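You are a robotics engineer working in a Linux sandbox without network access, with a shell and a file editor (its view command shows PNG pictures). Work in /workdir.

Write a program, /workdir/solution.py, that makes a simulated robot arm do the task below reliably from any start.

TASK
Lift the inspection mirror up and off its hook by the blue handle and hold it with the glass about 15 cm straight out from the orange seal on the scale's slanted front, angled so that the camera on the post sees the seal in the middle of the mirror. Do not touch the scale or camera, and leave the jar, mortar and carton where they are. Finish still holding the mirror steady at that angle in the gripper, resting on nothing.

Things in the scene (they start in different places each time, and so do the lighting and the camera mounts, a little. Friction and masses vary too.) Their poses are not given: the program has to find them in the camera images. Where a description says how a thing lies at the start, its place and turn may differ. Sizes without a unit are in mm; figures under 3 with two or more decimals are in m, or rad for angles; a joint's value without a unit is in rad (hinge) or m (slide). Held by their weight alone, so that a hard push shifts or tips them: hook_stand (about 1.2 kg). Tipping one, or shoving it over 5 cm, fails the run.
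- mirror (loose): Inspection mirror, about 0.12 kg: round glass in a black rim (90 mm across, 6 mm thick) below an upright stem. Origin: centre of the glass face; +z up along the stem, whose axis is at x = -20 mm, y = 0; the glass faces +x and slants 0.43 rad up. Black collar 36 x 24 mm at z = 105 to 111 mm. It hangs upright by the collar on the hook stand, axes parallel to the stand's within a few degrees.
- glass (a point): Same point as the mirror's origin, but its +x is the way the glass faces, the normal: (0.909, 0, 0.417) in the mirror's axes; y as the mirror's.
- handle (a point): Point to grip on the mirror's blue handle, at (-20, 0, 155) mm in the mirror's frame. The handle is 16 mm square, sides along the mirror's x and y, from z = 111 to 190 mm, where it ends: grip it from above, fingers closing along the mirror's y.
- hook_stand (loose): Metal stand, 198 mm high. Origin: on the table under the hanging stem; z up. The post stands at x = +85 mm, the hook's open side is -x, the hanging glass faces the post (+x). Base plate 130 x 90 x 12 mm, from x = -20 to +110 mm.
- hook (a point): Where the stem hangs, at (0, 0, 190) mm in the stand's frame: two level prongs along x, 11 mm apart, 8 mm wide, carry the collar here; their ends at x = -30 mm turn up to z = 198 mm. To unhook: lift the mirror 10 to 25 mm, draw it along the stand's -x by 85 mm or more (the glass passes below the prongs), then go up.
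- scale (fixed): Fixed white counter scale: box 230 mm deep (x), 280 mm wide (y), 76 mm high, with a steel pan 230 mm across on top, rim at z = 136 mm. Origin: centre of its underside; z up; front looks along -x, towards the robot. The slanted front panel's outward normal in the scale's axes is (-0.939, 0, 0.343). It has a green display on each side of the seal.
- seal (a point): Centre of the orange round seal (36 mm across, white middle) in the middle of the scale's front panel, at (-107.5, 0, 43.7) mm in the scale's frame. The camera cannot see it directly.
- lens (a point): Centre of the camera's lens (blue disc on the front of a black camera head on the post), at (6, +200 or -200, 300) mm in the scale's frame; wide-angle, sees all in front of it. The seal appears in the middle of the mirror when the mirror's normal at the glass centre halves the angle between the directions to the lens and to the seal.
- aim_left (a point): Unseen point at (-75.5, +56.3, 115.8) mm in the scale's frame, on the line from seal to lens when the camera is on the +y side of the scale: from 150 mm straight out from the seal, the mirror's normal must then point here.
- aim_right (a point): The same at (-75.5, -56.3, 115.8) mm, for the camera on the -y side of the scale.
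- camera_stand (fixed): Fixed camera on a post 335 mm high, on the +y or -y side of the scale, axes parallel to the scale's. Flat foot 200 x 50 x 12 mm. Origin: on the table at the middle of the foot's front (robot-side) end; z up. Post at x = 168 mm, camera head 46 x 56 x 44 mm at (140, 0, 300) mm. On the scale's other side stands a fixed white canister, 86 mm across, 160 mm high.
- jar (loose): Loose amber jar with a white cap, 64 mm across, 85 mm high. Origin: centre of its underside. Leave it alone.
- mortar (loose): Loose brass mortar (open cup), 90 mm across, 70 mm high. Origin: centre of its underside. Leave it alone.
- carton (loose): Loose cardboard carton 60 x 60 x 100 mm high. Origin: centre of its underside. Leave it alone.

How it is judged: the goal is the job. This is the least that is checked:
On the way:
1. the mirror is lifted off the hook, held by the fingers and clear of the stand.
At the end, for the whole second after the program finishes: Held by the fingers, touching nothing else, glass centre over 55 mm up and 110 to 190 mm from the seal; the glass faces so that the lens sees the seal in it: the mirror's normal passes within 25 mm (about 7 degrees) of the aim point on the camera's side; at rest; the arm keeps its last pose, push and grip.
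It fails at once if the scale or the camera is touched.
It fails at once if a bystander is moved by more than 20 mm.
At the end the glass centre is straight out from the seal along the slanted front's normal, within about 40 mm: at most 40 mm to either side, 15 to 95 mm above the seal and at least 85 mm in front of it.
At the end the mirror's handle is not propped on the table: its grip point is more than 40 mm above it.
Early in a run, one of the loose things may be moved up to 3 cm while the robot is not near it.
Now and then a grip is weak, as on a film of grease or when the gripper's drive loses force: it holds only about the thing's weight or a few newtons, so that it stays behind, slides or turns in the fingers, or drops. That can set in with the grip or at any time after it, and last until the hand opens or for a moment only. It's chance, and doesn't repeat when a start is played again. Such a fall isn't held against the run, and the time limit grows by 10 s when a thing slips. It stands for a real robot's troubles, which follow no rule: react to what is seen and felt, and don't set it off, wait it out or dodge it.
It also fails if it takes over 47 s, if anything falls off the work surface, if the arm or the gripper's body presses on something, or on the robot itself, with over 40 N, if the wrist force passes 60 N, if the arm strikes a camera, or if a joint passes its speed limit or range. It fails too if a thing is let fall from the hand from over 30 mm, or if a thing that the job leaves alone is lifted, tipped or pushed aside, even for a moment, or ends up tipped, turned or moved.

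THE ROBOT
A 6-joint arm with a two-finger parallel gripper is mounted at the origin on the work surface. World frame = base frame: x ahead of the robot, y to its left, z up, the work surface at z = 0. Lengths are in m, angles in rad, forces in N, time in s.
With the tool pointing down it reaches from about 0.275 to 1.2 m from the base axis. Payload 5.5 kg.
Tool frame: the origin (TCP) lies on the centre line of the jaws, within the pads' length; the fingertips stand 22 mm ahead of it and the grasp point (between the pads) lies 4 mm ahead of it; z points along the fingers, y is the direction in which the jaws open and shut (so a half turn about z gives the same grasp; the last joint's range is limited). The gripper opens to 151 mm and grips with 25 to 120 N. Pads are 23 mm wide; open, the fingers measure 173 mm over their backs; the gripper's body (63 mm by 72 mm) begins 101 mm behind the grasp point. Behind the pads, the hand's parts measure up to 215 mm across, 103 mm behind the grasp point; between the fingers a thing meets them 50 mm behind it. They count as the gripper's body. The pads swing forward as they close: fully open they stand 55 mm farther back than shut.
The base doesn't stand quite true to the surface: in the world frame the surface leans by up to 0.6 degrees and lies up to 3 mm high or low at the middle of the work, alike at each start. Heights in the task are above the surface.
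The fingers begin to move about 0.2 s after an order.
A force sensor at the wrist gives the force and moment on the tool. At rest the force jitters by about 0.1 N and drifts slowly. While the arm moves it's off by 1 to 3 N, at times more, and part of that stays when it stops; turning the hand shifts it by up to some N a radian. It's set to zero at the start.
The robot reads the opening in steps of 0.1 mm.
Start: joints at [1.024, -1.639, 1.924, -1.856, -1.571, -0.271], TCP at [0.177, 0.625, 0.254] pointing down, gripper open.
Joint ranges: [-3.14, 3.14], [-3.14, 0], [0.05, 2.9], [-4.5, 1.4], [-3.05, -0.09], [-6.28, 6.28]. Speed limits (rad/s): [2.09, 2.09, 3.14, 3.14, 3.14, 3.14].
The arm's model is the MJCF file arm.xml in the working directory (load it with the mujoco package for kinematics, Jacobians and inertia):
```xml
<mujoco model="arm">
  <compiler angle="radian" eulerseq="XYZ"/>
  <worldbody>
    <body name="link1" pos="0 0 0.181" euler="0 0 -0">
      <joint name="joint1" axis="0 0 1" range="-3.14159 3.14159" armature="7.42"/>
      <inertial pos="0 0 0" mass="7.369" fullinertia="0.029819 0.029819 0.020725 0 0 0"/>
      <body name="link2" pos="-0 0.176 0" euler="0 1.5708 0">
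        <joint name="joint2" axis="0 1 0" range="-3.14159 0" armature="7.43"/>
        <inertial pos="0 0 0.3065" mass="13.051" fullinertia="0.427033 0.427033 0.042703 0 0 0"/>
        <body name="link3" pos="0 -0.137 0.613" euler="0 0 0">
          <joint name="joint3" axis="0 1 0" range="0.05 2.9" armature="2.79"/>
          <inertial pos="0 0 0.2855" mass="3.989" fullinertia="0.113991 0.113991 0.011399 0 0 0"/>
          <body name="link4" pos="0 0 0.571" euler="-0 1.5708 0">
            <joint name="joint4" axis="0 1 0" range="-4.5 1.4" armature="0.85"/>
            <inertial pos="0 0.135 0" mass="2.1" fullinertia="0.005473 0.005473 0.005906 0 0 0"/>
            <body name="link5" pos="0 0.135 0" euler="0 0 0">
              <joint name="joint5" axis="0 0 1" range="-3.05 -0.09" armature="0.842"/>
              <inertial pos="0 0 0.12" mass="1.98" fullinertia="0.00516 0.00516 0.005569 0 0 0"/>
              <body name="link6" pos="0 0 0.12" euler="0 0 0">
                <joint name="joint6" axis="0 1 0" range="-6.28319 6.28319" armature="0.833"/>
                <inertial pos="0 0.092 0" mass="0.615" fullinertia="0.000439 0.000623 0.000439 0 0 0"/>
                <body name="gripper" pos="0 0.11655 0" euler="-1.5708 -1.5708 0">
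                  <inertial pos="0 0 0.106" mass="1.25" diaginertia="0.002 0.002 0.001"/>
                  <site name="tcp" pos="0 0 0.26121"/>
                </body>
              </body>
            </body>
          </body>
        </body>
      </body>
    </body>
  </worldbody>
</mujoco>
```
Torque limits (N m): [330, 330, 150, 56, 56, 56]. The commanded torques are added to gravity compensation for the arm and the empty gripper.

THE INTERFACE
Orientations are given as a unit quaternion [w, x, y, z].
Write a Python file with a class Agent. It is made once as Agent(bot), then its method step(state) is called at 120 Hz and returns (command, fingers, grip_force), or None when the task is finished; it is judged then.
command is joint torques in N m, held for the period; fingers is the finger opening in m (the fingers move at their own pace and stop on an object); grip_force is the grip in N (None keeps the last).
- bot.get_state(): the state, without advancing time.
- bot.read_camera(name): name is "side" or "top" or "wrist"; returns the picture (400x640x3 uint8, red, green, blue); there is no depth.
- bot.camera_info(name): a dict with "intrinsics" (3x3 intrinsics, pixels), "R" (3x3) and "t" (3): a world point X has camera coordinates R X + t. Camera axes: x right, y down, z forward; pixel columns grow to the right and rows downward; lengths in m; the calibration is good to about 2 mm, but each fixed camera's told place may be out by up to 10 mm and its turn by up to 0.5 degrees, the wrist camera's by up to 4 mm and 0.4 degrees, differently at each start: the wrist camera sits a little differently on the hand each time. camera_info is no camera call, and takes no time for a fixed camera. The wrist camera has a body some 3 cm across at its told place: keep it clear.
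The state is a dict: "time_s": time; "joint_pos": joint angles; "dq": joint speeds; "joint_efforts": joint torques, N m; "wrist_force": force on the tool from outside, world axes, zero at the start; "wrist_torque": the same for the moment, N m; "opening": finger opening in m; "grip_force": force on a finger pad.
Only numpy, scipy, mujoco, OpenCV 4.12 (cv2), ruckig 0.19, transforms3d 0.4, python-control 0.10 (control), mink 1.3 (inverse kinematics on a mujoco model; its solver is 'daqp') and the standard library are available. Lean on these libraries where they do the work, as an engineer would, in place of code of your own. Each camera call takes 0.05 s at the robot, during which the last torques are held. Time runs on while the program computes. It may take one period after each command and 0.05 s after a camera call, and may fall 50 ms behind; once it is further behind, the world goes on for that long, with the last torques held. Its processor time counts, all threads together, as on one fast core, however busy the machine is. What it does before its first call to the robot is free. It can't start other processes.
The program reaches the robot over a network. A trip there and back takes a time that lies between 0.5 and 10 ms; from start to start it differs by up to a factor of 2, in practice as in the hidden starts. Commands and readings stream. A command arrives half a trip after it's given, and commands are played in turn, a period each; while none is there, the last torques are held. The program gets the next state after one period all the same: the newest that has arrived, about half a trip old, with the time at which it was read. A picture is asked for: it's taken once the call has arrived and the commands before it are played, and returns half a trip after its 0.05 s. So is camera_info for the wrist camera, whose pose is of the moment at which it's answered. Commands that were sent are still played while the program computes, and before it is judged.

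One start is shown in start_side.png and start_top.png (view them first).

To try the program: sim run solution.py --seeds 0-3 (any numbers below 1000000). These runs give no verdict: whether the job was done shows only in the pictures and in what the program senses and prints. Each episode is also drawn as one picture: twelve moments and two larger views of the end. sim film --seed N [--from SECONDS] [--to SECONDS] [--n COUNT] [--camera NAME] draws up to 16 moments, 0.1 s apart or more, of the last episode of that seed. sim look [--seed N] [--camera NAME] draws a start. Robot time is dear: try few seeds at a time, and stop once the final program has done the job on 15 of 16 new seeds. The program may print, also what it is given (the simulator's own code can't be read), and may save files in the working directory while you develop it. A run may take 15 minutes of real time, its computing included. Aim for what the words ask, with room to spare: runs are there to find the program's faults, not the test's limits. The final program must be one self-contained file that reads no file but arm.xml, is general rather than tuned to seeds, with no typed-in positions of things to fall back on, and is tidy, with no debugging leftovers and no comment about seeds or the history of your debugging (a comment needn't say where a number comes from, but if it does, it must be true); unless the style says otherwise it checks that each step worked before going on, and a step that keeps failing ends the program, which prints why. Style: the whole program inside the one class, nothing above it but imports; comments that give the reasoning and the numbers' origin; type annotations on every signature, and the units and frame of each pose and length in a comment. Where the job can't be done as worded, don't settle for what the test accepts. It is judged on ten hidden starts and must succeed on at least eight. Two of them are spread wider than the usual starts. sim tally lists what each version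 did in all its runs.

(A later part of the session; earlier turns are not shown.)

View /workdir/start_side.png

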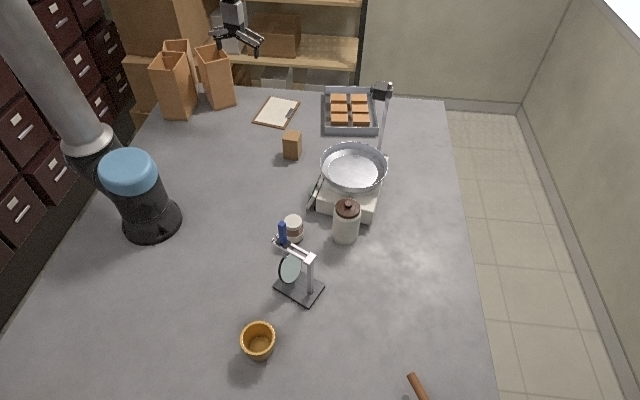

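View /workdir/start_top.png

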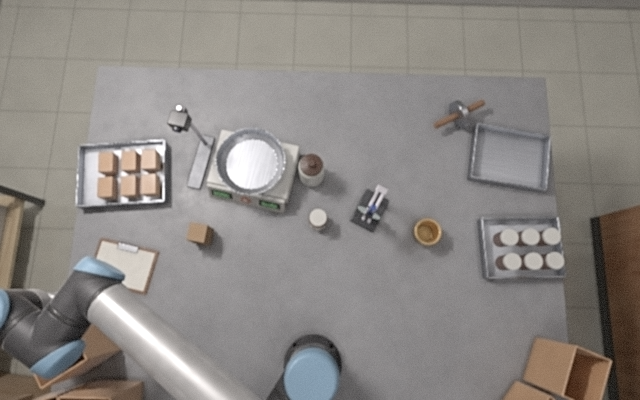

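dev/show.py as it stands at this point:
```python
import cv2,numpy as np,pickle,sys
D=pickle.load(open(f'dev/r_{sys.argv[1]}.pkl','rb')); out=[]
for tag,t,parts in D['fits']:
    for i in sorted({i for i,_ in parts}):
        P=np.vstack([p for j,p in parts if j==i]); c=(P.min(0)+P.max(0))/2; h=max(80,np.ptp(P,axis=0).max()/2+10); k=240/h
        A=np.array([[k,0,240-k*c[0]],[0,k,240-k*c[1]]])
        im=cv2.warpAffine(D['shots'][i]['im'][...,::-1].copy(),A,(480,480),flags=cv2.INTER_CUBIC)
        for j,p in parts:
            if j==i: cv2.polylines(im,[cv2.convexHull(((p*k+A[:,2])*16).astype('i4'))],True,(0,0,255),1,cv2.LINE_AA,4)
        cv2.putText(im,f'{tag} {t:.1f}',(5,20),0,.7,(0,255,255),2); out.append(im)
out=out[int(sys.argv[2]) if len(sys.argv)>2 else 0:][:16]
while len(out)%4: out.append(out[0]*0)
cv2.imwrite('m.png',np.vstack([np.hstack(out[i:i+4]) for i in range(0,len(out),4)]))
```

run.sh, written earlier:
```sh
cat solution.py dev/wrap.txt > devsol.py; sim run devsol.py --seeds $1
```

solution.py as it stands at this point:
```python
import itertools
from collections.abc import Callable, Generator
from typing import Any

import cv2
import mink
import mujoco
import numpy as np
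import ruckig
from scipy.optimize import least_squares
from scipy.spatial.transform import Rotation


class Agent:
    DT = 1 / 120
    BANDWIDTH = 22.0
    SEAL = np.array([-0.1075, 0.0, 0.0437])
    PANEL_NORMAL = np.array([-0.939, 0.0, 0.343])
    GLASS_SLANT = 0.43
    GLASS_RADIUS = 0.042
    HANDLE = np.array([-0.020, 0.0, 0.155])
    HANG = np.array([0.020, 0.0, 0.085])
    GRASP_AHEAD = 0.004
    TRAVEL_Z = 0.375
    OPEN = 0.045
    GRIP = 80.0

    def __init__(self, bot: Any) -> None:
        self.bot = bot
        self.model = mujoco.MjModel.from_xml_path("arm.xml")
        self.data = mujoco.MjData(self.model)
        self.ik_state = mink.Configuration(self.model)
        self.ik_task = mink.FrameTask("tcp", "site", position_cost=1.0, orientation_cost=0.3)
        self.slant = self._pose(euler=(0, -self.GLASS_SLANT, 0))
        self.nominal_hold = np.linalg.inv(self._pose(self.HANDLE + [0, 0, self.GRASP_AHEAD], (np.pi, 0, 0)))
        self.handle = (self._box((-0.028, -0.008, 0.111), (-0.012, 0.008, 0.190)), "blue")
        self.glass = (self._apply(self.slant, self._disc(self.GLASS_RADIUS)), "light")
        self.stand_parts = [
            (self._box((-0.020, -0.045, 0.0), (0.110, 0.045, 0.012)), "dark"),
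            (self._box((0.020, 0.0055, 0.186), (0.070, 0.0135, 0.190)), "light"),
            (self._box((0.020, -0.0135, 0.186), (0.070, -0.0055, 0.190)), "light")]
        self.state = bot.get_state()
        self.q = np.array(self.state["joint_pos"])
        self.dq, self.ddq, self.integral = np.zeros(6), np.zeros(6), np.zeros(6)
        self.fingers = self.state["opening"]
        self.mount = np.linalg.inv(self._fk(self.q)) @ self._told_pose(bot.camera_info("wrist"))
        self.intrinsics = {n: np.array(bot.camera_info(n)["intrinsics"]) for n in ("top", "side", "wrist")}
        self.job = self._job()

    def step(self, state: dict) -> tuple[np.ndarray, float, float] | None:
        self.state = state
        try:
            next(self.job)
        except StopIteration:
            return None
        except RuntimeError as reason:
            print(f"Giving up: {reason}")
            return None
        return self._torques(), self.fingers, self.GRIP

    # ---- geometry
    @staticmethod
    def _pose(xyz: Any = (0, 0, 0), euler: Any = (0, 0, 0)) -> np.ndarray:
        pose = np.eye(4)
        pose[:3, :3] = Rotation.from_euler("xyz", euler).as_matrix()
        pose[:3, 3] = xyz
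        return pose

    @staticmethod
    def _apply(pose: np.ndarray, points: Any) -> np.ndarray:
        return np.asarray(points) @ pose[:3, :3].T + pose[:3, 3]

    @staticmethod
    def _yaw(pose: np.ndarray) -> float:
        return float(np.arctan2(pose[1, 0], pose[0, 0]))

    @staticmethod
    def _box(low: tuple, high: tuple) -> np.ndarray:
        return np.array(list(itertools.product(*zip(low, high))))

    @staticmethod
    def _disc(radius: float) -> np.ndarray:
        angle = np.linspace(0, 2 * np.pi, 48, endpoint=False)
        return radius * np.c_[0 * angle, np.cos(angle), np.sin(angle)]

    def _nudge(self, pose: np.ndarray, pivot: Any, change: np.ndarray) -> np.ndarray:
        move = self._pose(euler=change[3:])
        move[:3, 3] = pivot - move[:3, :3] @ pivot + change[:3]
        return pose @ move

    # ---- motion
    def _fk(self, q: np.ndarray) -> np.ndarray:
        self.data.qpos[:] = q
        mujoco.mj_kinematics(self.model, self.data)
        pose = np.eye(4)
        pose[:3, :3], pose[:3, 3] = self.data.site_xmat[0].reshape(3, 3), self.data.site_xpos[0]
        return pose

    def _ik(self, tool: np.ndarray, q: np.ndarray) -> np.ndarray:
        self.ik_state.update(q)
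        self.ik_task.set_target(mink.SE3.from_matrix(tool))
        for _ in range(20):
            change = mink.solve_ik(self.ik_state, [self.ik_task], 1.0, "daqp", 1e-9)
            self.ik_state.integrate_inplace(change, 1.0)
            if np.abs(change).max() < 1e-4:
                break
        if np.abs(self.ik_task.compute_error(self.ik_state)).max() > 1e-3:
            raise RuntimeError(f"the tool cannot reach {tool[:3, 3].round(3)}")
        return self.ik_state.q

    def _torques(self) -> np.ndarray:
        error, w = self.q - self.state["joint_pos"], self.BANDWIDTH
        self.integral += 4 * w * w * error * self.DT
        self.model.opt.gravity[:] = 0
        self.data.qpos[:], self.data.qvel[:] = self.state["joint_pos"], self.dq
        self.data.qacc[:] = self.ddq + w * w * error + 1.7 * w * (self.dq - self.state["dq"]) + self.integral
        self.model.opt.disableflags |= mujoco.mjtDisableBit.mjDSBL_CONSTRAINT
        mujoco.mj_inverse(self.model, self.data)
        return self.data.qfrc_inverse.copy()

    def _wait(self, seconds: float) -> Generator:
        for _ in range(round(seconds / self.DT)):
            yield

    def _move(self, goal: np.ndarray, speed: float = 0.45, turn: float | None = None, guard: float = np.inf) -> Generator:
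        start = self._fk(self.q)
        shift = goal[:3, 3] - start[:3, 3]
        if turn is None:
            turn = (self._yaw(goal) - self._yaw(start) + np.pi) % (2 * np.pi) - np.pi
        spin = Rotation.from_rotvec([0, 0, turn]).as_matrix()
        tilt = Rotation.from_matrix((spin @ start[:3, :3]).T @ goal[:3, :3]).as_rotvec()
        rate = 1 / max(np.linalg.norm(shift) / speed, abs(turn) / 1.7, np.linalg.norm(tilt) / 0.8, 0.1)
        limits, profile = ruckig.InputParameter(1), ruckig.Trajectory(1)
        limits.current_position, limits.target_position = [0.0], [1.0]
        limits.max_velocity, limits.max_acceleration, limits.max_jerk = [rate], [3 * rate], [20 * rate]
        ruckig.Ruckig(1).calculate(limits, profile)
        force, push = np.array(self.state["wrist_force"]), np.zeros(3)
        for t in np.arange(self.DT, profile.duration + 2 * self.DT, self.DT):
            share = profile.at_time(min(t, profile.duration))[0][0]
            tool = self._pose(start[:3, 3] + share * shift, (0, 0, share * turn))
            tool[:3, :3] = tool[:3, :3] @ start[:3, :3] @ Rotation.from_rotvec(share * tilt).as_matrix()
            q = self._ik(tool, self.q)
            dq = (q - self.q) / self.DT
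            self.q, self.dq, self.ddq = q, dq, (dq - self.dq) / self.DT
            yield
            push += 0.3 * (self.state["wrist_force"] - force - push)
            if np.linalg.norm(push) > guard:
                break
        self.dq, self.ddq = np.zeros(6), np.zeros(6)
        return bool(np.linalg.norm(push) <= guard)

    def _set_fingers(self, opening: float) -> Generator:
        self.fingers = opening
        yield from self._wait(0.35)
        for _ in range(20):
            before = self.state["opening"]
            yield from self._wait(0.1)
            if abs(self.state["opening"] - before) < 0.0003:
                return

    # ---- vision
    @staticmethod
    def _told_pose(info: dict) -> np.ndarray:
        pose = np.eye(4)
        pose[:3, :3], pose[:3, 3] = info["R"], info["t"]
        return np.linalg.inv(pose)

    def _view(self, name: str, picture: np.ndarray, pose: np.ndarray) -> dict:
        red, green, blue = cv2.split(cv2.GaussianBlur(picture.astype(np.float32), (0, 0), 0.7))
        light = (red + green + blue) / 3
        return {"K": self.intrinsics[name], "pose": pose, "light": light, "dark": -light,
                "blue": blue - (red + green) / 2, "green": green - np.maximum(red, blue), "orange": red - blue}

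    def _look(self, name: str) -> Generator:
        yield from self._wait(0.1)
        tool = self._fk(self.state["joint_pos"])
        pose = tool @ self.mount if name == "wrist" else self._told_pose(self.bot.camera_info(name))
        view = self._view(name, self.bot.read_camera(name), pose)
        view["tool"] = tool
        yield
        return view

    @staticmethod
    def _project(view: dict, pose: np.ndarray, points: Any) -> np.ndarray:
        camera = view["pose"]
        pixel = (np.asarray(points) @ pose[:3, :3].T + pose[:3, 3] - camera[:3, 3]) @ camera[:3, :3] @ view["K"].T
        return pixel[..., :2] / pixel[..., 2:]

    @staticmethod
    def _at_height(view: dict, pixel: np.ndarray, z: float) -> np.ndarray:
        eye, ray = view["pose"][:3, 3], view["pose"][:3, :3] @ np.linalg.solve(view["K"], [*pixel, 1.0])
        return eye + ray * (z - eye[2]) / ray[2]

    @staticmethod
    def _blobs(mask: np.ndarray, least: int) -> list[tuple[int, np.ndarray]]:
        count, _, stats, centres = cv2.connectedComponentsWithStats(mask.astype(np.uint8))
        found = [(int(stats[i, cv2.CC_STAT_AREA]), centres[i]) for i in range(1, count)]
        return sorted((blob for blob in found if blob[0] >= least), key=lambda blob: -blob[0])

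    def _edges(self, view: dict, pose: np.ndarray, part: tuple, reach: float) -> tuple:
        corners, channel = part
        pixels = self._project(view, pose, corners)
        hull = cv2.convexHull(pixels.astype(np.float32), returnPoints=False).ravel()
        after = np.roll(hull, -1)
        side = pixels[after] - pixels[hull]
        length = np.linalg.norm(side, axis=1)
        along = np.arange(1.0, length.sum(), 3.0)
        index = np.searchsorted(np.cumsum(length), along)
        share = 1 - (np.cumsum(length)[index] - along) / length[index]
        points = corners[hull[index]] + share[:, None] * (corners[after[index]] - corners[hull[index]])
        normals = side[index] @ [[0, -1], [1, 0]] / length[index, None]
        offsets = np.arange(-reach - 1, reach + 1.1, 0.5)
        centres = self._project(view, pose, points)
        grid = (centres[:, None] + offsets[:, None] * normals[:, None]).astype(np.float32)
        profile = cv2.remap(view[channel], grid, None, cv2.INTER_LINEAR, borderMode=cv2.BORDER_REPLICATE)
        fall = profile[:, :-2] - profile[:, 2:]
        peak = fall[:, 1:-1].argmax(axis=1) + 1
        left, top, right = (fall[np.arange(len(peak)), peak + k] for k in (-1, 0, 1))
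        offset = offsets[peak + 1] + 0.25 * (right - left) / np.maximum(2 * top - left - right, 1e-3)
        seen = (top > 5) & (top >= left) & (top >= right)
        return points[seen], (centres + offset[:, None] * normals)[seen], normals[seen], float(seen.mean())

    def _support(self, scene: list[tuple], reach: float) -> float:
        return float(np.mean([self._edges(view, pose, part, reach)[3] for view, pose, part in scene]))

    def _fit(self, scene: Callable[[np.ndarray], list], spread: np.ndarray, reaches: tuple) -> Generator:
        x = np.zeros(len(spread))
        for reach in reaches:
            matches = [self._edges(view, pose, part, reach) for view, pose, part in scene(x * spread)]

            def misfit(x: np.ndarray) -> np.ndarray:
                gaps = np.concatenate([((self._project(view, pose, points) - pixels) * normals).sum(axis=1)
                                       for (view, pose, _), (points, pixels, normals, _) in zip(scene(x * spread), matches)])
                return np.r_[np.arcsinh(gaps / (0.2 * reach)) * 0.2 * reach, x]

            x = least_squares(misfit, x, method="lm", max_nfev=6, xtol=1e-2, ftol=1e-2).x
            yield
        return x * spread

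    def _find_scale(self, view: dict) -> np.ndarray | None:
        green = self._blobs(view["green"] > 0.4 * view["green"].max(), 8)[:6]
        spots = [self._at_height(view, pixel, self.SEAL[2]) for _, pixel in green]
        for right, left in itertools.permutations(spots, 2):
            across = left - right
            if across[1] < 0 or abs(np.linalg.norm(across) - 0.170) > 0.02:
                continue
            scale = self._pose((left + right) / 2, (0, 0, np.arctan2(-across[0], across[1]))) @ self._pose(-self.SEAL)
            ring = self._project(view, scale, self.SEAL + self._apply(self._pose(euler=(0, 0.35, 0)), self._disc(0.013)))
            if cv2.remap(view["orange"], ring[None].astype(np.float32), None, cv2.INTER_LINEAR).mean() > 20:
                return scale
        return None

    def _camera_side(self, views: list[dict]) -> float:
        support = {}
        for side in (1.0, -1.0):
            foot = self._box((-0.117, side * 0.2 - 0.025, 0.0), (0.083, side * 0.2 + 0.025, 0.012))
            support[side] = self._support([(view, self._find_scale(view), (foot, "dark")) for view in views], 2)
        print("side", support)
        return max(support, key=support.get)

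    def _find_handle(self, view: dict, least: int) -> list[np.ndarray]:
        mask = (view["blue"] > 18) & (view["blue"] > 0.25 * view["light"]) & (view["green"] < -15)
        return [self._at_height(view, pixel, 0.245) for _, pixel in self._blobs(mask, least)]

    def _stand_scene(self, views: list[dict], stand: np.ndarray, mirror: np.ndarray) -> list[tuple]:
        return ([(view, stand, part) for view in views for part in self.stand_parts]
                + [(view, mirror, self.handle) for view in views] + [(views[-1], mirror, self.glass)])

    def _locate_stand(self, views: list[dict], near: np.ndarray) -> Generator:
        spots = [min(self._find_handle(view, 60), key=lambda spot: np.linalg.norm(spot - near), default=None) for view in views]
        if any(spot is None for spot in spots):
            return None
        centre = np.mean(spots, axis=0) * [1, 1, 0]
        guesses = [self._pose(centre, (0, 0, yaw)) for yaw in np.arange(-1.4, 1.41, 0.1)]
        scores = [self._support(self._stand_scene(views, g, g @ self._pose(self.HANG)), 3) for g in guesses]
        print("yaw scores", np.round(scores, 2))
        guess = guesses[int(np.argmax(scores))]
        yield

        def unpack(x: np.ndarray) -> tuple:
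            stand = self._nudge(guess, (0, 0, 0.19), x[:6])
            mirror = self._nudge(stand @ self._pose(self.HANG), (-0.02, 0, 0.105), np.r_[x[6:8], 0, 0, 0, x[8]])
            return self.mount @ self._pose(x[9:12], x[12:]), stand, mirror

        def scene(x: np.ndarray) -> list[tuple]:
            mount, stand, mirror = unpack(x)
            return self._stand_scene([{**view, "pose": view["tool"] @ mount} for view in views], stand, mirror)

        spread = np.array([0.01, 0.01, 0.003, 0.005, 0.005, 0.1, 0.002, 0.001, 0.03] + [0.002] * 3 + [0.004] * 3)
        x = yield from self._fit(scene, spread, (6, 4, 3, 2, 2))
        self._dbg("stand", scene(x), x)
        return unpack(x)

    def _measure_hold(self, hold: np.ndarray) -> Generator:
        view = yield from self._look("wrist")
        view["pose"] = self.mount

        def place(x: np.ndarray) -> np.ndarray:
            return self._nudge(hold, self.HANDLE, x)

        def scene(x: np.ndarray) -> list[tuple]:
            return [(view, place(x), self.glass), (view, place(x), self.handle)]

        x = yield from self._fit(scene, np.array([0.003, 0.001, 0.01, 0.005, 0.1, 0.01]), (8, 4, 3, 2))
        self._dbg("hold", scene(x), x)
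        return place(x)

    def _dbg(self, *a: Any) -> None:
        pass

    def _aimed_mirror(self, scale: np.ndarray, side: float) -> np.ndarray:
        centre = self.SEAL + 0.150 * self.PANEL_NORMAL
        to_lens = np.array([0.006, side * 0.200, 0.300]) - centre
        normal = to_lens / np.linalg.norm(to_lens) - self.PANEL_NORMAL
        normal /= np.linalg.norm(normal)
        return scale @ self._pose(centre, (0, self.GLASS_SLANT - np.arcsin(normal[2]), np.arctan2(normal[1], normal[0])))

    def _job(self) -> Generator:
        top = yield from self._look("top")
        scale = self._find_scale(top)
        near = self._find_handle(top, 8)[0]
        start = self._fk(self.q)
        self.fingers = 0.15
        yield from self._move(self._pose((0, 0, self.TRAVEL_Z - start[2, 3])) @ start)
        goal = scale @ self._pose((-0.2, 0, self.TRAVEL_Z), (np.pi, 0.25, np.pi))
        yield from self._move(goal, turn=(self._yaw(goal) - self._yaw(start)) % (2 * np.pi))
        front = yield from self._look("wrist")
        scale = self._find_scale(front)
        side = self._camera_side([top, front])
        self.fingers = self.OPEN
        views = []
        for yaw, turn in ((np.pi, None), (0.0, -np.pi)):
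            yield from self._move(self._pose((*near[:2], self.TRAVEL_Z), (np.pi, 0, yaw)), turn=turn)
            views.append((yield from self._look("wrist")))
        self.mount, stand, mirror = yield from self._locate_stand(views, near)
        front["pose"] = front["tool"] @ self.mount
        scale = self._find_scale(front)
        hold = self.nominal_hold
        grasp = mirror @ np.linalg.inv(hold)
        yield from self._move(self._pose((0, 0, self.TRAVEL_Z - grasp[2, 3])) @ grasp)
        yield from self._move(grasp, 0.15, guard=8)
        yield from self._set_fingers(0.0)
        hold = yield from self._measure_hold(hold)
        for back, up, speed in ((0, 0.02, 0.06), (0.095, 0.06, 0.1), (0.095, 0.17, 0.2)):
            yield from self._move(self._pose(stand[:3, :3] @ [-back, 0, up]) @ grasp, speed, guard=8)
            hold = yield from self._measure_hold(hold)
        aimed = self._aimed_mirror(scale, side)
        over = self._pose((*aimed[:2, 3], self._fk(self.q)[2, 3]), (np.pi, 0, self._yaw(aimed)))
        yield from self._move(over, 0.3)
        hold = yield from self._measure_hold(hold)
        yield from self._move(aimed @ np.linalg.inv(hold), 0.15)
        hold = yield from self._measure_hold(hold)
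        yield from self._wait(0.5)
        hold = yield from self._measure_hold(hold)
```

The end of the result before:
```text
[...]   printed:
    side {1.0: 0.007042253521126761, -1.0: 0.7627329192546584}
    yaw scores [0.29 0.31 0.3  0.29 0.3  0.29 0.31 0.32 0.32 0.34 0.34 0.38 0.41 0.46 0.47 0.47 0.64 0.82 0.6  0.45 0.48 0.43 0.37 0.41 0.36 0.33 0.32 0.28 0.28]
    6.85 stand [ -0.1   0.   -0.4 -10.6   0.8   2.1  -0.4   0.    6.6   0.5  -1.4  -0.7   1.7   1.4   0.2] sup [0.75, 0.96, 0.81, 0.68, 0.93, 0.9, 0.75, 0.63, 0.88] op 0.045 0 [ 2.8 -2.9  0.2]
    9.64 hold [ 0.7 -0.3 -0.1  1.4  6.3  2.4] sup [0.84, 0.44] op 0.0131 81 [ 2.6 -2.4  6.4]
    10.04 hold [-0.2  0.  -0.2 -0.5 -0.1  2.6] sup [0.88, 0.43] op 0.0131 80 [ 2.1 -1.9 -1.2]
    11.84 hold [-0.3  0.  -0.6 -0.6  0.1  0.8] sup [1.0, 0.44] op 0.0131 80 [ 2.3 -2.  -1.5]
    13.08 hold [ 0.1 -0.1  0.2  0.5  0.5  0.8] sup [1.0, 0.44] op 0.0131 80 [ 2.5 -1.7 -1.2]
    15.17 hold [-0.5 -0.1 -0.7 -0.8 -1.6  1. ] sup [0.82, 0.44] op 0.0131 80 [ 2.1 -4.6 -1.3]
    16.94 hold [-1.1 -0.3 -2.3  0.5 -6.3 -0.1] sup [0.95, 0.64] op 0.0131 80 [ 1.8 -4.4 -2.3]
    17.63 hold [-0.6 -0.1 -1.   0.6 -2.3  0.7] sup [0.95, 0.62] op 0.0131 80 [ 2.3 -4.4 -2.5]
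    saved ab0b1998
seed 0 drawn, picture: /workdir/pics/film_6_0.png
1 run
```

```bash
cd /workdir; python dev/show.py ab0b1998
```

View /workdir/m.png

View /workdir/pics/film_6_0.png

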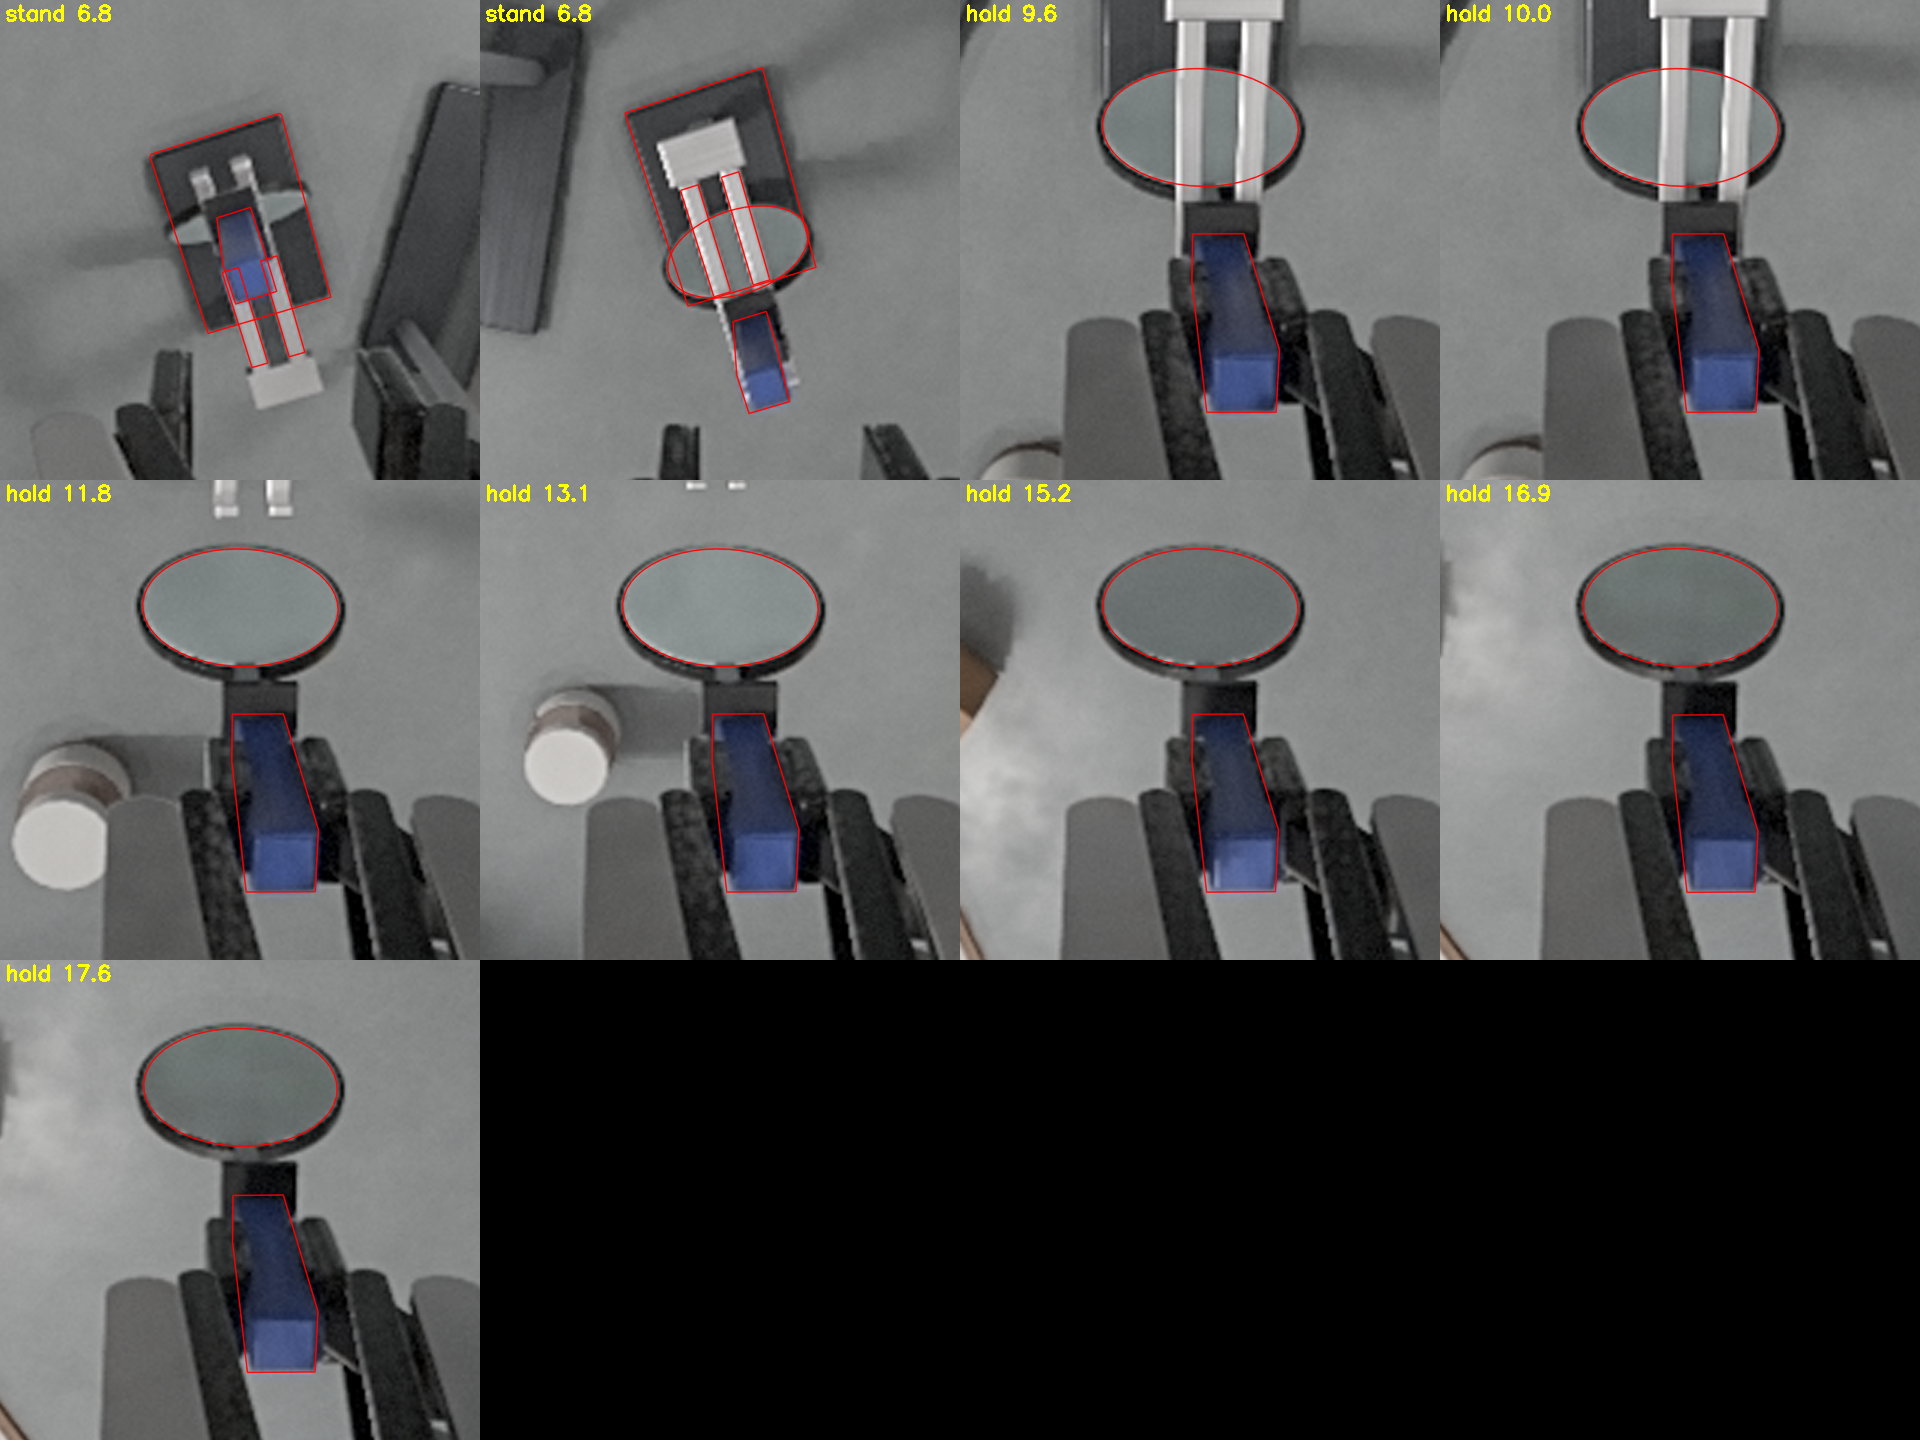

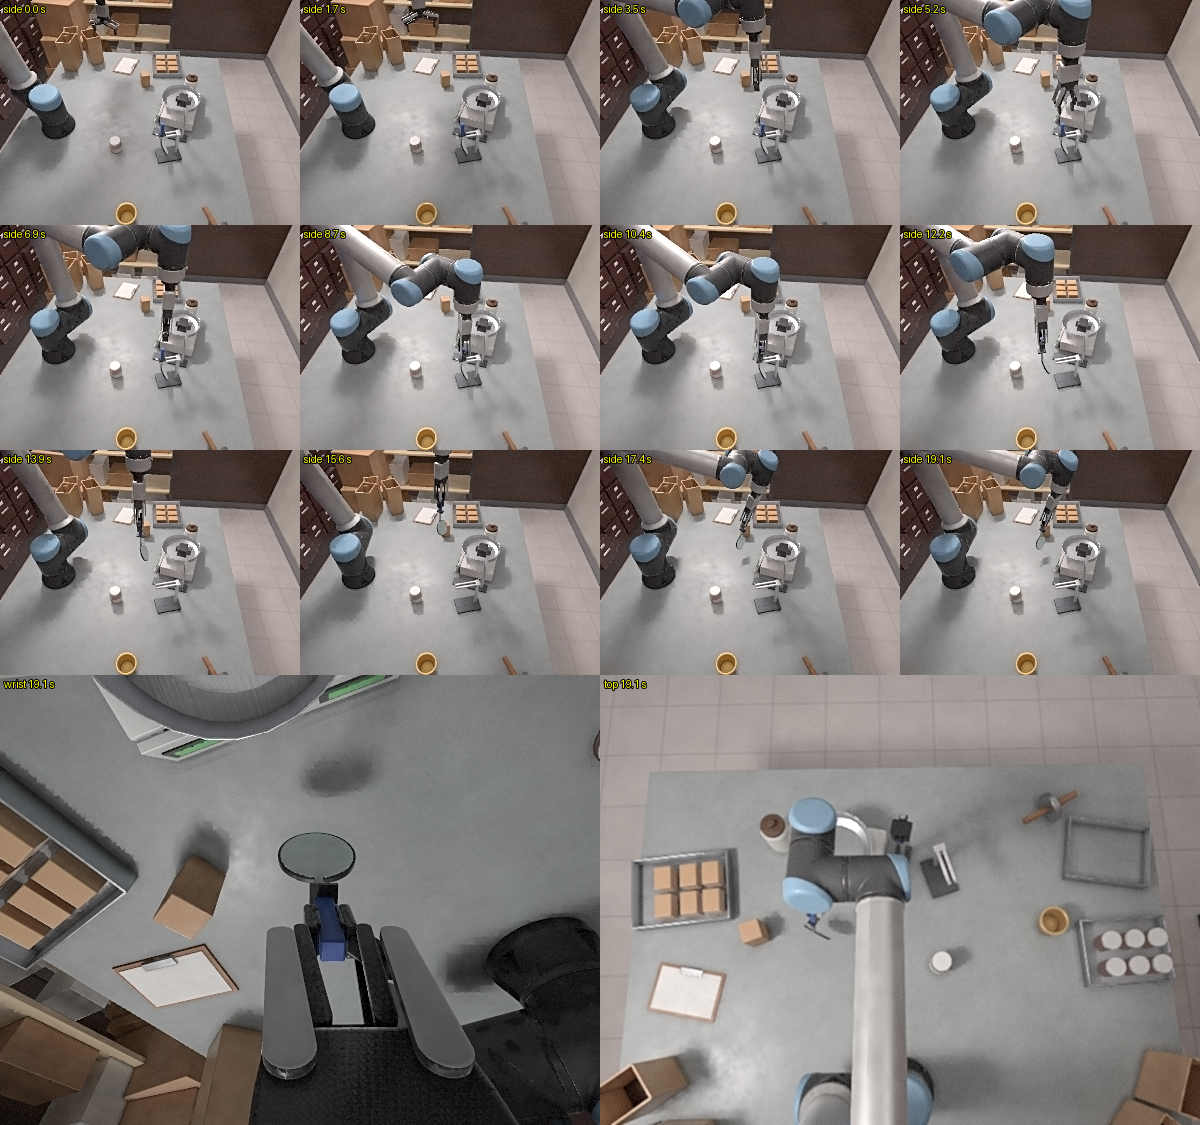

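```bash
cd /workdir; sed -i 's/@ grasp, speed, guard=8)/@ grasp, speed, guard=20 if back == 0 else 8)/; /print("yaw scores"/d' solution.py; sh dev/run.sh 1-10 | cut -c1-200
```

```text
seed 1: ran (20.2 s)
  peaks (forces smoothed over 0.04 s; joint_speed as a share of its limit): {'wrist_N': 7.04, 'joint_speed': 0.88}
  printed:
    side {1.0: 0.036231884057971016, -1.0: 0.7473429951690821}
    7.14 stand [ 0.1  0.2  0.9 -1.6 -3.5 25.3  1.4 -0.3  5.   1.7 -1.6 -0.2 -0.   5.1  1.1] sup [0.73, 0.27, 0.92, 0.67, 0.97, 0.9, 0.67, 0.55, 0.72] op 0.045 0 [-2.5  0.1  0.2]
    10.10 hold [-1.4  0.5 -5.  -2.5 -0.1  2.4] sup [0.82, 0.55] op 0.0131 81 [-3.9  2.1  6.9]
    11.15 hold [-0.3  0.  -0.6 -0.9 -1.2  1.4] sup [0.84, 0.55] op 0.0131 80 [-3.3  1.1 -1.6]
    12.87 hold [-0.2 -0.1 -0.3 -0.4  0.6  1.5] sup [1.0, 0.62] op 0.0131 80 [-3.4  1.2 -1.2]
    14.11 hold [0.2 0.  0.2 0.1 0.  1. ] sup [1.0, 0.55] op 0.0131 80 [-3.4  1.1 -1.4]
    16.29 hold [ 0.1  0.   0.4 -0.4  2.8  0.1] sup [0.82, 0.36] op 0.0131 80 [-2.8  0.2 -1. ]
    18.05 hold [-0.2  0.1 -0.6 -0.1 -2.2 -0.2] sup [1.0, 0.45] op 0.0131 80 [-2.2  0.4 -0.8]
    18.75 hold [ 0.1  0.   0.2 -0.1  0.4 -0.3] sup [1.0, 0.45] op 0.0131 80 [-2.2  0.1 -0.8]
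    saved 922038da
seed 2: ran (19.72 s)
  peaks (forces smoothed over 0.04 s; joint_speed as a share of its limit): {'wrist_N': 7.49, 'joint_speed': 0.74}
  printed:
    side {1.0: 0.051486697965571204, -1.0: 0.751017214397496}
    6.90 stand [ -2.6   1.    0.6 -12.4   0.3 -47.    0.8  -0.9  -2.7  -0.5  -1.7  -0.4   1.4   1.    0.4] sup [0.83, 0.96, 0.85, 0.68, 0.72, 0.52, 0.64, 0.97, 0.9] op 0.045 0 [-0.9 -0.4  0. ]
    9.72 hold [-1.7  0.6 -5.9 -1.1 -4.6  4.3] sup [0.85, 0.7] op 0.0131 81 [-0.4 -0.5  7.5]
    10.75 hold [-0.8  0.  -0.9 -1.2 -4.4  3.7] sup [0.82, 0.7] op 0.0131 80 [-0.5 -0.5 -1.8]
    12.47 hold [-0.  -0.3 -0.5 -0.2  4.2  3.2] sup [1.0, 0.74] op 0.0131 80 [-0.5 -0.7 -1.5]
    13.71 hold [-0.1 -0.  -0.2  0.  -1.   2.3] sup [1.0, 0.72] op 0.0131 80 [-0.8 -0.5 -1.3]
    15.82 hold [ 0.5  0.2  0.3 -1.   4.4  0.8] sup [1.0, 0.62] op 0.0131 80 [-1.3 -0.2 -1.2]
    17.57 hold [-0.3  0.  -0.  -1.3 -1.  -1.2] sup [0.93, 0.66] op 0.0131 80 [-1.1 -0.3 -1.5]
    18.27 hold [ 0.   0.   0.1 -0.5 -0.1 -0.4] sup [0.93, 0.66] op 0.0131 80 [-1.3 -0.2 -1.3]
    saved 7a84624c
seed 3: ran (19.76 s)
  peaks (forces smoothed over 0.04 s; joint_speed as a share of its limit): {'wrist_N': 7.24, 'joint_speed': 0.85}
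  printed:
    side {1.0: 0.09338640538885487, -1.0: 0.6825396825396826}
    6.90 stand [-4.2  0.5 -1.2 -5.1  1.3 12.1 -0.2 -0.1 -8.5  0.4  0.4 -0.4  1.4  2.1  0.7] sup [0.8, 0.96, 0.85, 0.65, 0.86, 0.9, 0.52, 0.76, 0.93] op 0.045 0 [ 0.1 -0.9 -0.3]
    9.77 hold [-1.2  0.4 -1.2 -0.5 -5.6  3.2] sup [0.82, 0.65] op 0.0131 81 [-0.6 -0.1  7.5]
    10.81 hold [-0.8 -0.1  1.2 -0.5 -6.5 -0. ] sup [0.82, 0.53] op 0.0131 80 [-0.1 -0.5 -1.7]
    12.53 hold [-0.3 -0.1 -1.  -0.3  1.8  2.7] sup [1.0, 0.52] op 0.0131 80 [ 0.1 -0.6 -1.7]
    13.77 hold [-0.1 -0.1 -0.2 -0.1 -1.1  2.2] sup [1.0, 0.5] op 0.0131 80 [-0.1 -0.8 -1.6]
    15.82 hold [ 0.4  0.1  0.7  0.7  3.1 -0.7] sup [1.0, 0.55] op 0.0131 80 [-0.  -1.  -1.9]
    17.61 hold [ 1.6 -0.2  0.   0.1  9.1  3. ] sup [1.0, 0.56] op 0.0131 80 [-0.1 -1.  -1.8]
    18.30 hold [ 0.4 -0.   0.4 -0.3  1.4  3.1] sup [1.0, 0.59] op 0.0131 80 [ 0.1 -0.7 -2. ]
    saved cd440b56
seed 4: ran (19.8 s)
  peaks (forces smoothed over 0.04 s; joint_speed as a share of its limit): {'wrist_N': 7.69, 'joint_speed': 0.74}
  printed:
    side {1.0: 0.018253968253968255, -1.0: 0.7545893719806763}
    6.97 stand [  2.1  -0.4  -3.4  -5.1   1.  -27.2  -0.2   0.   12.2   0.3   0.7  -1.3   0.5   1.9   0.6] sup [0.81, 0.8, 0.88, 0.81, 0.87, 0.87, 1.0, 0.56, 0.83] op 0.045 0 [0.3 2.  0. ]
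    9.66 hold [-0.3  0.  -1.8 -0.9  2.6 -1.1] sup [0.78, 0.32] op 0.0131 81 [-0.4  2.3  8.4]
    10.69 hold [-0.3  0.1 -0.6 -0.7 -0.9 -2.5] sup [0.78, 0.34] op 0.0131 80 [-0.1  1.7 -1.2]
    12.41 hold [-0.2 -0.  -0.2 -0.2  1.6 -2. ] sup [1.0, 0.34] op 0.0131 80 [ 0.2  1.8 -1. ]
    13.65 hold [ 0.1 -0.   0.2 -0.2  0.7 -1.4] sup [0.96, 0.36] op 0.0131 80 [ 0.2  2.1 -1.2]
    15.88 hold [ 0.6 -0.   1.6  0.6  0.5  0.5] sup [1.0, 0.28] op 0.0131 80 [ 0.5  2.  -1. ]
    17.64 hold [-0.4  0.2 -0.8 -0.1 -1.8  1.1] sup [0.95, 0.26] op 0.0131 80 [ 0.9  2.3 -1. ]
    18.34 hold [-0.2 -0.  -0.4  0.1 -0.7  0.7] sup [0.96, 0.25] op 0.0131 80 [ 1.2  2.3 -0.8]
    saved 9f36095a
seed 5: ran (20.2 s)
  peaks (forces smoothed over 0.04 s; joint_speed as a share of its limit): {'wrist_N': 6.72, 'joint_speed': 0.84}
  printed:
    side {1.0: 0.6751573269403656, -1.0: 0.08664596273291925}
    7.09 stand [ 1.  -0.5 -2.1 -6.9 -0.5 46.5 -0.4  0.1 13.3 -0.   1.7 -0.4 -2.  -0.9 -0.1] sup [0.77, 0.69, 0.81, 0.78, 0.93, 0.9, 0.86, 0.79, 0.9] op 0.045 0 [ 1.6 -0.6  0.1]
    9.78 hold [-0.1  0.2 -2.1 -1.1  2.6  1.8] sup [0.84, 0.55] op 0.0131 81 [ 1.  -0.6  6.4]
    10.82 hold [ 0.2  0.1  0.3 -0.7  2.4  0.5] sup [0.84, 0.47] op 0.0131 80 [ 1.6 -0.5 -1.3]
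    12.54 hold [-0.5  0.1 -0.6 -0.8  0.6 -0.4] sup [1.0, 0.62] op 0.0131 80 [ 1.8 -0.7 -1.4]
    13.78 hold [ 0.5  0.1  0.9 -0.4  2.2 -0.8] sup [0.98, 0.57] op 0.0131 80 [ 1.6 -0.8 -1.3]
    16.27 hold [ 0.4 -0.   0.9 -0.3  0.1 -1. ] sup [1.0, 0.49] op 0.0131 80 [ 1.5 -0.8 -1.1]
    18.05 hold [-0.5  0.1 -0.4 -0.8 -2.3 -0.5] sup [0.95, 0.55] op 0.0131 80 [ 2.4 -0.  -1.4]
    18.74 hold [ 0.   0.   0.1 -0.1  0.  -0.7] sup [0.91, 0.53] op 0.0131 80 [ 2.  -0.3 -1.6]
    saved 4c247202
seed 6: ran (19.22 s)
  peaks (forces smoothed over 0.04 s; joint_speed as a share of its limit): {'wrist_N': 7.59, 'joint_speed': 0.86}
  printed:
    side {1.0: 0.7447204968944099, -1.0: 0.03260869565217391}
    6.74 stand [ 4.4  0.6  0.5 -4.2  1.5 38.5 -0.5 -0.1  6.9 -0.8 -0.4  0.1  0.2  1.7  1. ] sup [0.79, 0.5, 0.88, 0.77, 0.87, 0.87, 0.69, 0.38, 0.93] op 0.045 0 [ 1.1 -2.2  0.1]
    9.48 hold [ 0.1  0.1 -0.7  0.6  3.7  0.6] sup [0.79, 0.35] op 0.0131 81 [ 0.5 -1.6  7.4]
    10.52 hold [ 0.1  0.1  0.4 -0.2  0.1 -1.2] sup [0.8, 0.3] op 0.0131 80 [ 1.  -2.2 -1.1]
    12.24 hold [-0.4  0.  -0.7 -0.5  1.5 -0.6] sup [0.96, 0.37] op 0.0131 80 [ 0.9 -2.4 -1.5]
    13.48 hold [ 0.2 -0.1  0.2  0.2  0.8 -0.7] sup [0.93, 0.26] op 0.0131 80 [ 1.  -2.3 -1.2]
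    15.28 hold [-0.7  0.  -0.8 -0.8 -3.4  1. ] sup [0.8, 0.44] op 0.0131 80 [ 1.  -1.4 -1.4]
    17.07 hold [-0.3  0.1 -0.8 -0.6 -2.6  0.6] sup [0.96, 0.5] op 0.0131 80 [ 1.1 -1.8 -2. ]
    17.77 hold [ 0.1  0.   0.1 -0.2  0.1  0.3] sup [0.98, 0.48] op 0.0131 80 [ 0.8 -1.4 -1.8]
    saved c609188d
seed 7: ran (20.22 s)
  peaks (forces smoothed over 0.04 s; joint_speed as a share of its limit): {'wrist_N': 7.46, 'joint_speed': 0.75}
  printed:
    side {1.0: 0.2087301587301587, -1.0: 0.7372670807453416}
    7.16 stand [ -2.7   0.1  -0.2  -4.7  -2.7 -37.    1.5  -0.2  -3.6   1.7  -0.9  -0.4   2.2  -0.9  -1.2] sup [0.86, 1.0, 0.85, 0.79, 0.69, 0.66, 0.72, 0.83, 0.93] op 0.045 0 [-0.2 -1.3  0. ]
    10.05 hold [-0.8  0.2 -4.6  1.2 -2.3  4.9] sup [0.82, 0.75] op 0.0131 81 [-0.3 -0.2  7.1]
    11.08 hold [-0.8 -0.2 -1.6  0.7 -3.6  4.5] sup [0.85, 0.74] op 0.0131 80 [ 0.1 -0.9 -1.1]
    12.80 hold [-1.  -0.3 -1.5  0.5 -0.1  3.1] sup [1.0, 0.79] op 0.0131 80 [ 0.1 -0.7 -1.1]
    14.04 hold [-1.1 -0.3 -2.   0.8 -5.8  3.9] sup [1.0, 0.83] op 0.0131 80 [-0.1 -0.9 -1.3]
    16.33 hold [-1.1 -0.2 -1.9  0.4 -3.4  3.2] sup [1.0, 0.81] op 0.0131 80 [-0.9 -1.6 -1.2]
    18.07 hold [0.4 0.2 0.6 0.5 1.6 1. ] sup [0.98, 0.79] op 0.0131 80 [-0.4 -1.7 -1.4]
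    18.77 hold [-0.1  0.  -0.3 -0.  -0.3  1.3] sup [0.95, 0.81] op 0.0131 80 [-0.6 -1.7 -1.5]
    saved 2dc5c4dc
seed 8: ran (19.03 s)
  peaks (forces smoothed over 0.04 s; joint_speed as a share of its limit): {'wrist_N': 7.18, 'joint_speed': 0.92}
  printed:
    side {1.0: 0.7704525022475277, -1.0: 0.07577639751552795}
    6.75 stand [  4.6   0.6  -0.6  -2.3  -2.1 -43.   -0.3  -0.    9.9   0.5  -0.4  -0.4   1.3   0.3  -0.2] sup [0.72, 0.77, 0.92, 0.56, 0.93, 0.86, 0.86, 0.41, 0.88] op 0.045 0 [-0.9  3.  -0.1]
    9.56 hold [-0.9  0.9 -2.3 -1.2  1.6  0.1] sup [0.8, 0.34] op 0.0131 81 [-1.1  4.5  7.2]
    10.59 hold [ 0.2  0.2  0.3 -1.4  0.7 -0.8] sup [0.77, 0.3] op 0.0131 80 [-0.4  3.6 -1. ]
    12.32 hold [ 0.6 -0.1  1.  -1.7  6.5 -0.5] sup [0.96, 0.26] op 0.0131 80 [-0.5  3.8 -1.1]
    13.56 hold [ 0.6  0.2  1.1 -0.4  3.2 -0.9] sup [0.86, 0.3] op 0.0131 80 [-0.4  3.4 -1.4]
    15.11 hold [-0.6  0.3 -0.9 -1.5 -4.1 -0.2] sup [0.86, 0.25] op 0.0131 80 [-1.1  2.1 -1.3]
    16.88 hold [-0.2 -0.1 -0.5  1.4 -1.6  1.2] sup [0.98, 0.36] op 0.0131 80 [-0.3  2.2 -0.5]
    17.57 hold [-0.3 -0.1 -0.5  0.7 -1.2  0.9] sup [1.0, 0.36] op 0.0131 80 [-0.8  2.1 -0.7]
    saved 623fcfe7
seed 9: ran (19.62 s)
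  peaks (forces smoothed over 0.04 s; joint_speed as a share of its limit): {'wrist_N': 7.48, 'joint_speed': 0.88}
  printed:
    side {1.0: 0.651268115942029, -1.0: 0.06527777777777778}
    6.99 stand [ 3.5  0.6  0.1 -3.1 -0.6 38.4 -0.4 -0.1  7.5 -1.2  0.3  0.2 -2.9 -0.6  0.3] sup [0.67, 0.81, 0.96, 0.53, 0.97, 0.93, 0.57, 0.57, 0.9] op 0.045 0 [-1.6 -1.2 -0. ]
    9.81 hold [-0.4  0.8 -0.5 -3.5  1.4 -0.8] sup [0.82, 0.22] op 0.0131 81 [-1.9 -0.2  7.3]
    10.84 hold [ 0.5  0.4  1.  -1.6  2.8 -1.1] sup [0.77, 0.2] op 0.0131 80 [-1.8 -0.9 -1.6]
    12.56 hold [ 0.5  0.1  1.  -0.1  3.  -2.3] sup [1.0, 0.2] op 0.0131 80 [-1.6 -0.9 -1.7]
    13.81 hold [-0.2 -0.  -0.2 -0.4  0.3 -1.1] sup [1.0, 0.22] op 0.0131 80 [-1.9 -1.1 -1.6]
    15.68 hold [ 0.2  0.2 -0.  -0.6  0.4  0.6] sup [1.0, 0.24] op 0.0131 80 [-0.7 -0.7 -1.7]
    17.47 hold [ 0.4  0.   0.2 -0.1  2.3  1.7] sup [1.0, 0.22] op 0.0131 80 [-0.5 -1.2 -1.4]
    18.16 hold [ 0.  -0.   0.2  0.1  0.1  1.5] sup [1.0, 0.22] op 0.0131 80 [-0.9 -0.9 -1.5]
    saved 2d30867b
seed 10: ran (19.54 s)
  peaks (forces smoothed over 0.04 s; joint_speed as a share of its limit): {'wrist_N': 7.24, 'joint_speed': 0.78}
  printed:
    side {1.0: 0.014285714285714285, -1.0: 0.7518633540372671}
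    6.86 stand [  1.2  -0.5  -1.   -6.3   0.3 -55.1  -0.9   0.1  -2.6   2.4  -0.8  -0.8   1.9   4.8   0.7] sup [0.8, 0.77, 0.73, 0.56, 0.9, 1.0, 1.0, 0.9, 0.88] op 0.045 0 [0.8 0.7 0.1]
    9.53 hold [-1.2  0.5 -3.6 -2.5  1.1  2.5] sup [0.82, 0.51] op 0.0131 81 [0.  0.7 7.3]
    10.57 hold [-0.2 -0.1 -0.4 -0.7 -2.3  1.2] sup [0.87, 0.49] op 0.0131 80 [ 0.8  0.8 -1.6]
    12.29 hold [-0.4  0.2 -0.5 -1.1  2.   2.2] sup [0.93, 0.62] op 0.0131 80 [ 0.6  0.5 -1.4]
    13.53 hold [ 0.4  0.   0.5 -0.5  2.1  0.4] sup [0.85, 0.51] op 0.0131 80 [ 0.8  1.  -1.3]
    15.62 hold [-0.4 -0.6 -0.8  2.  -2.5  0.7] sup [0.82, 0.57] op 0.0131 80 [ 1.4  0.7 -1.6]
    17.38 hold [-1.7 -0.3 -3.3  0.5 -7.1  1.9] sup [1.0, 0.79] op 0.0131 80 [ 1.1  0.3 -1.1]
    18.08 hold [-1.5 -0.3 -2.5  0.6 -6.   2.3] sup [0.96, 0.83] op 0.0131 80 [ 1.2  0.6 -1.5]
    saved 0ee4711e
seed 1 drawn, picture: /workdir/pics/film_16_1.png
seed 2 drawn, picture: /workdir/pics/film_16_2.png
seed 3 drawn, picture: /workdir/pics/film_16_3.png
seed 4 drawn, picture: /workdir/pics/film_16_4.png
seed 5 drawn, picture: /workdir/pics/film_16_5.png
seed 6 drawn, picture: /workdir/pics/film_16_6.png
seed 7 drawn, picture: /workdir/pics/film_16_7.png
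seed 8 drawn, picture: /workdir/pics/film_16_8.png
seed 9 drawn, picture: /workdir/pics/film_16_9.png
seed 10 drawn, picture: /workdir/pics/film_16_10.png
10 run
```

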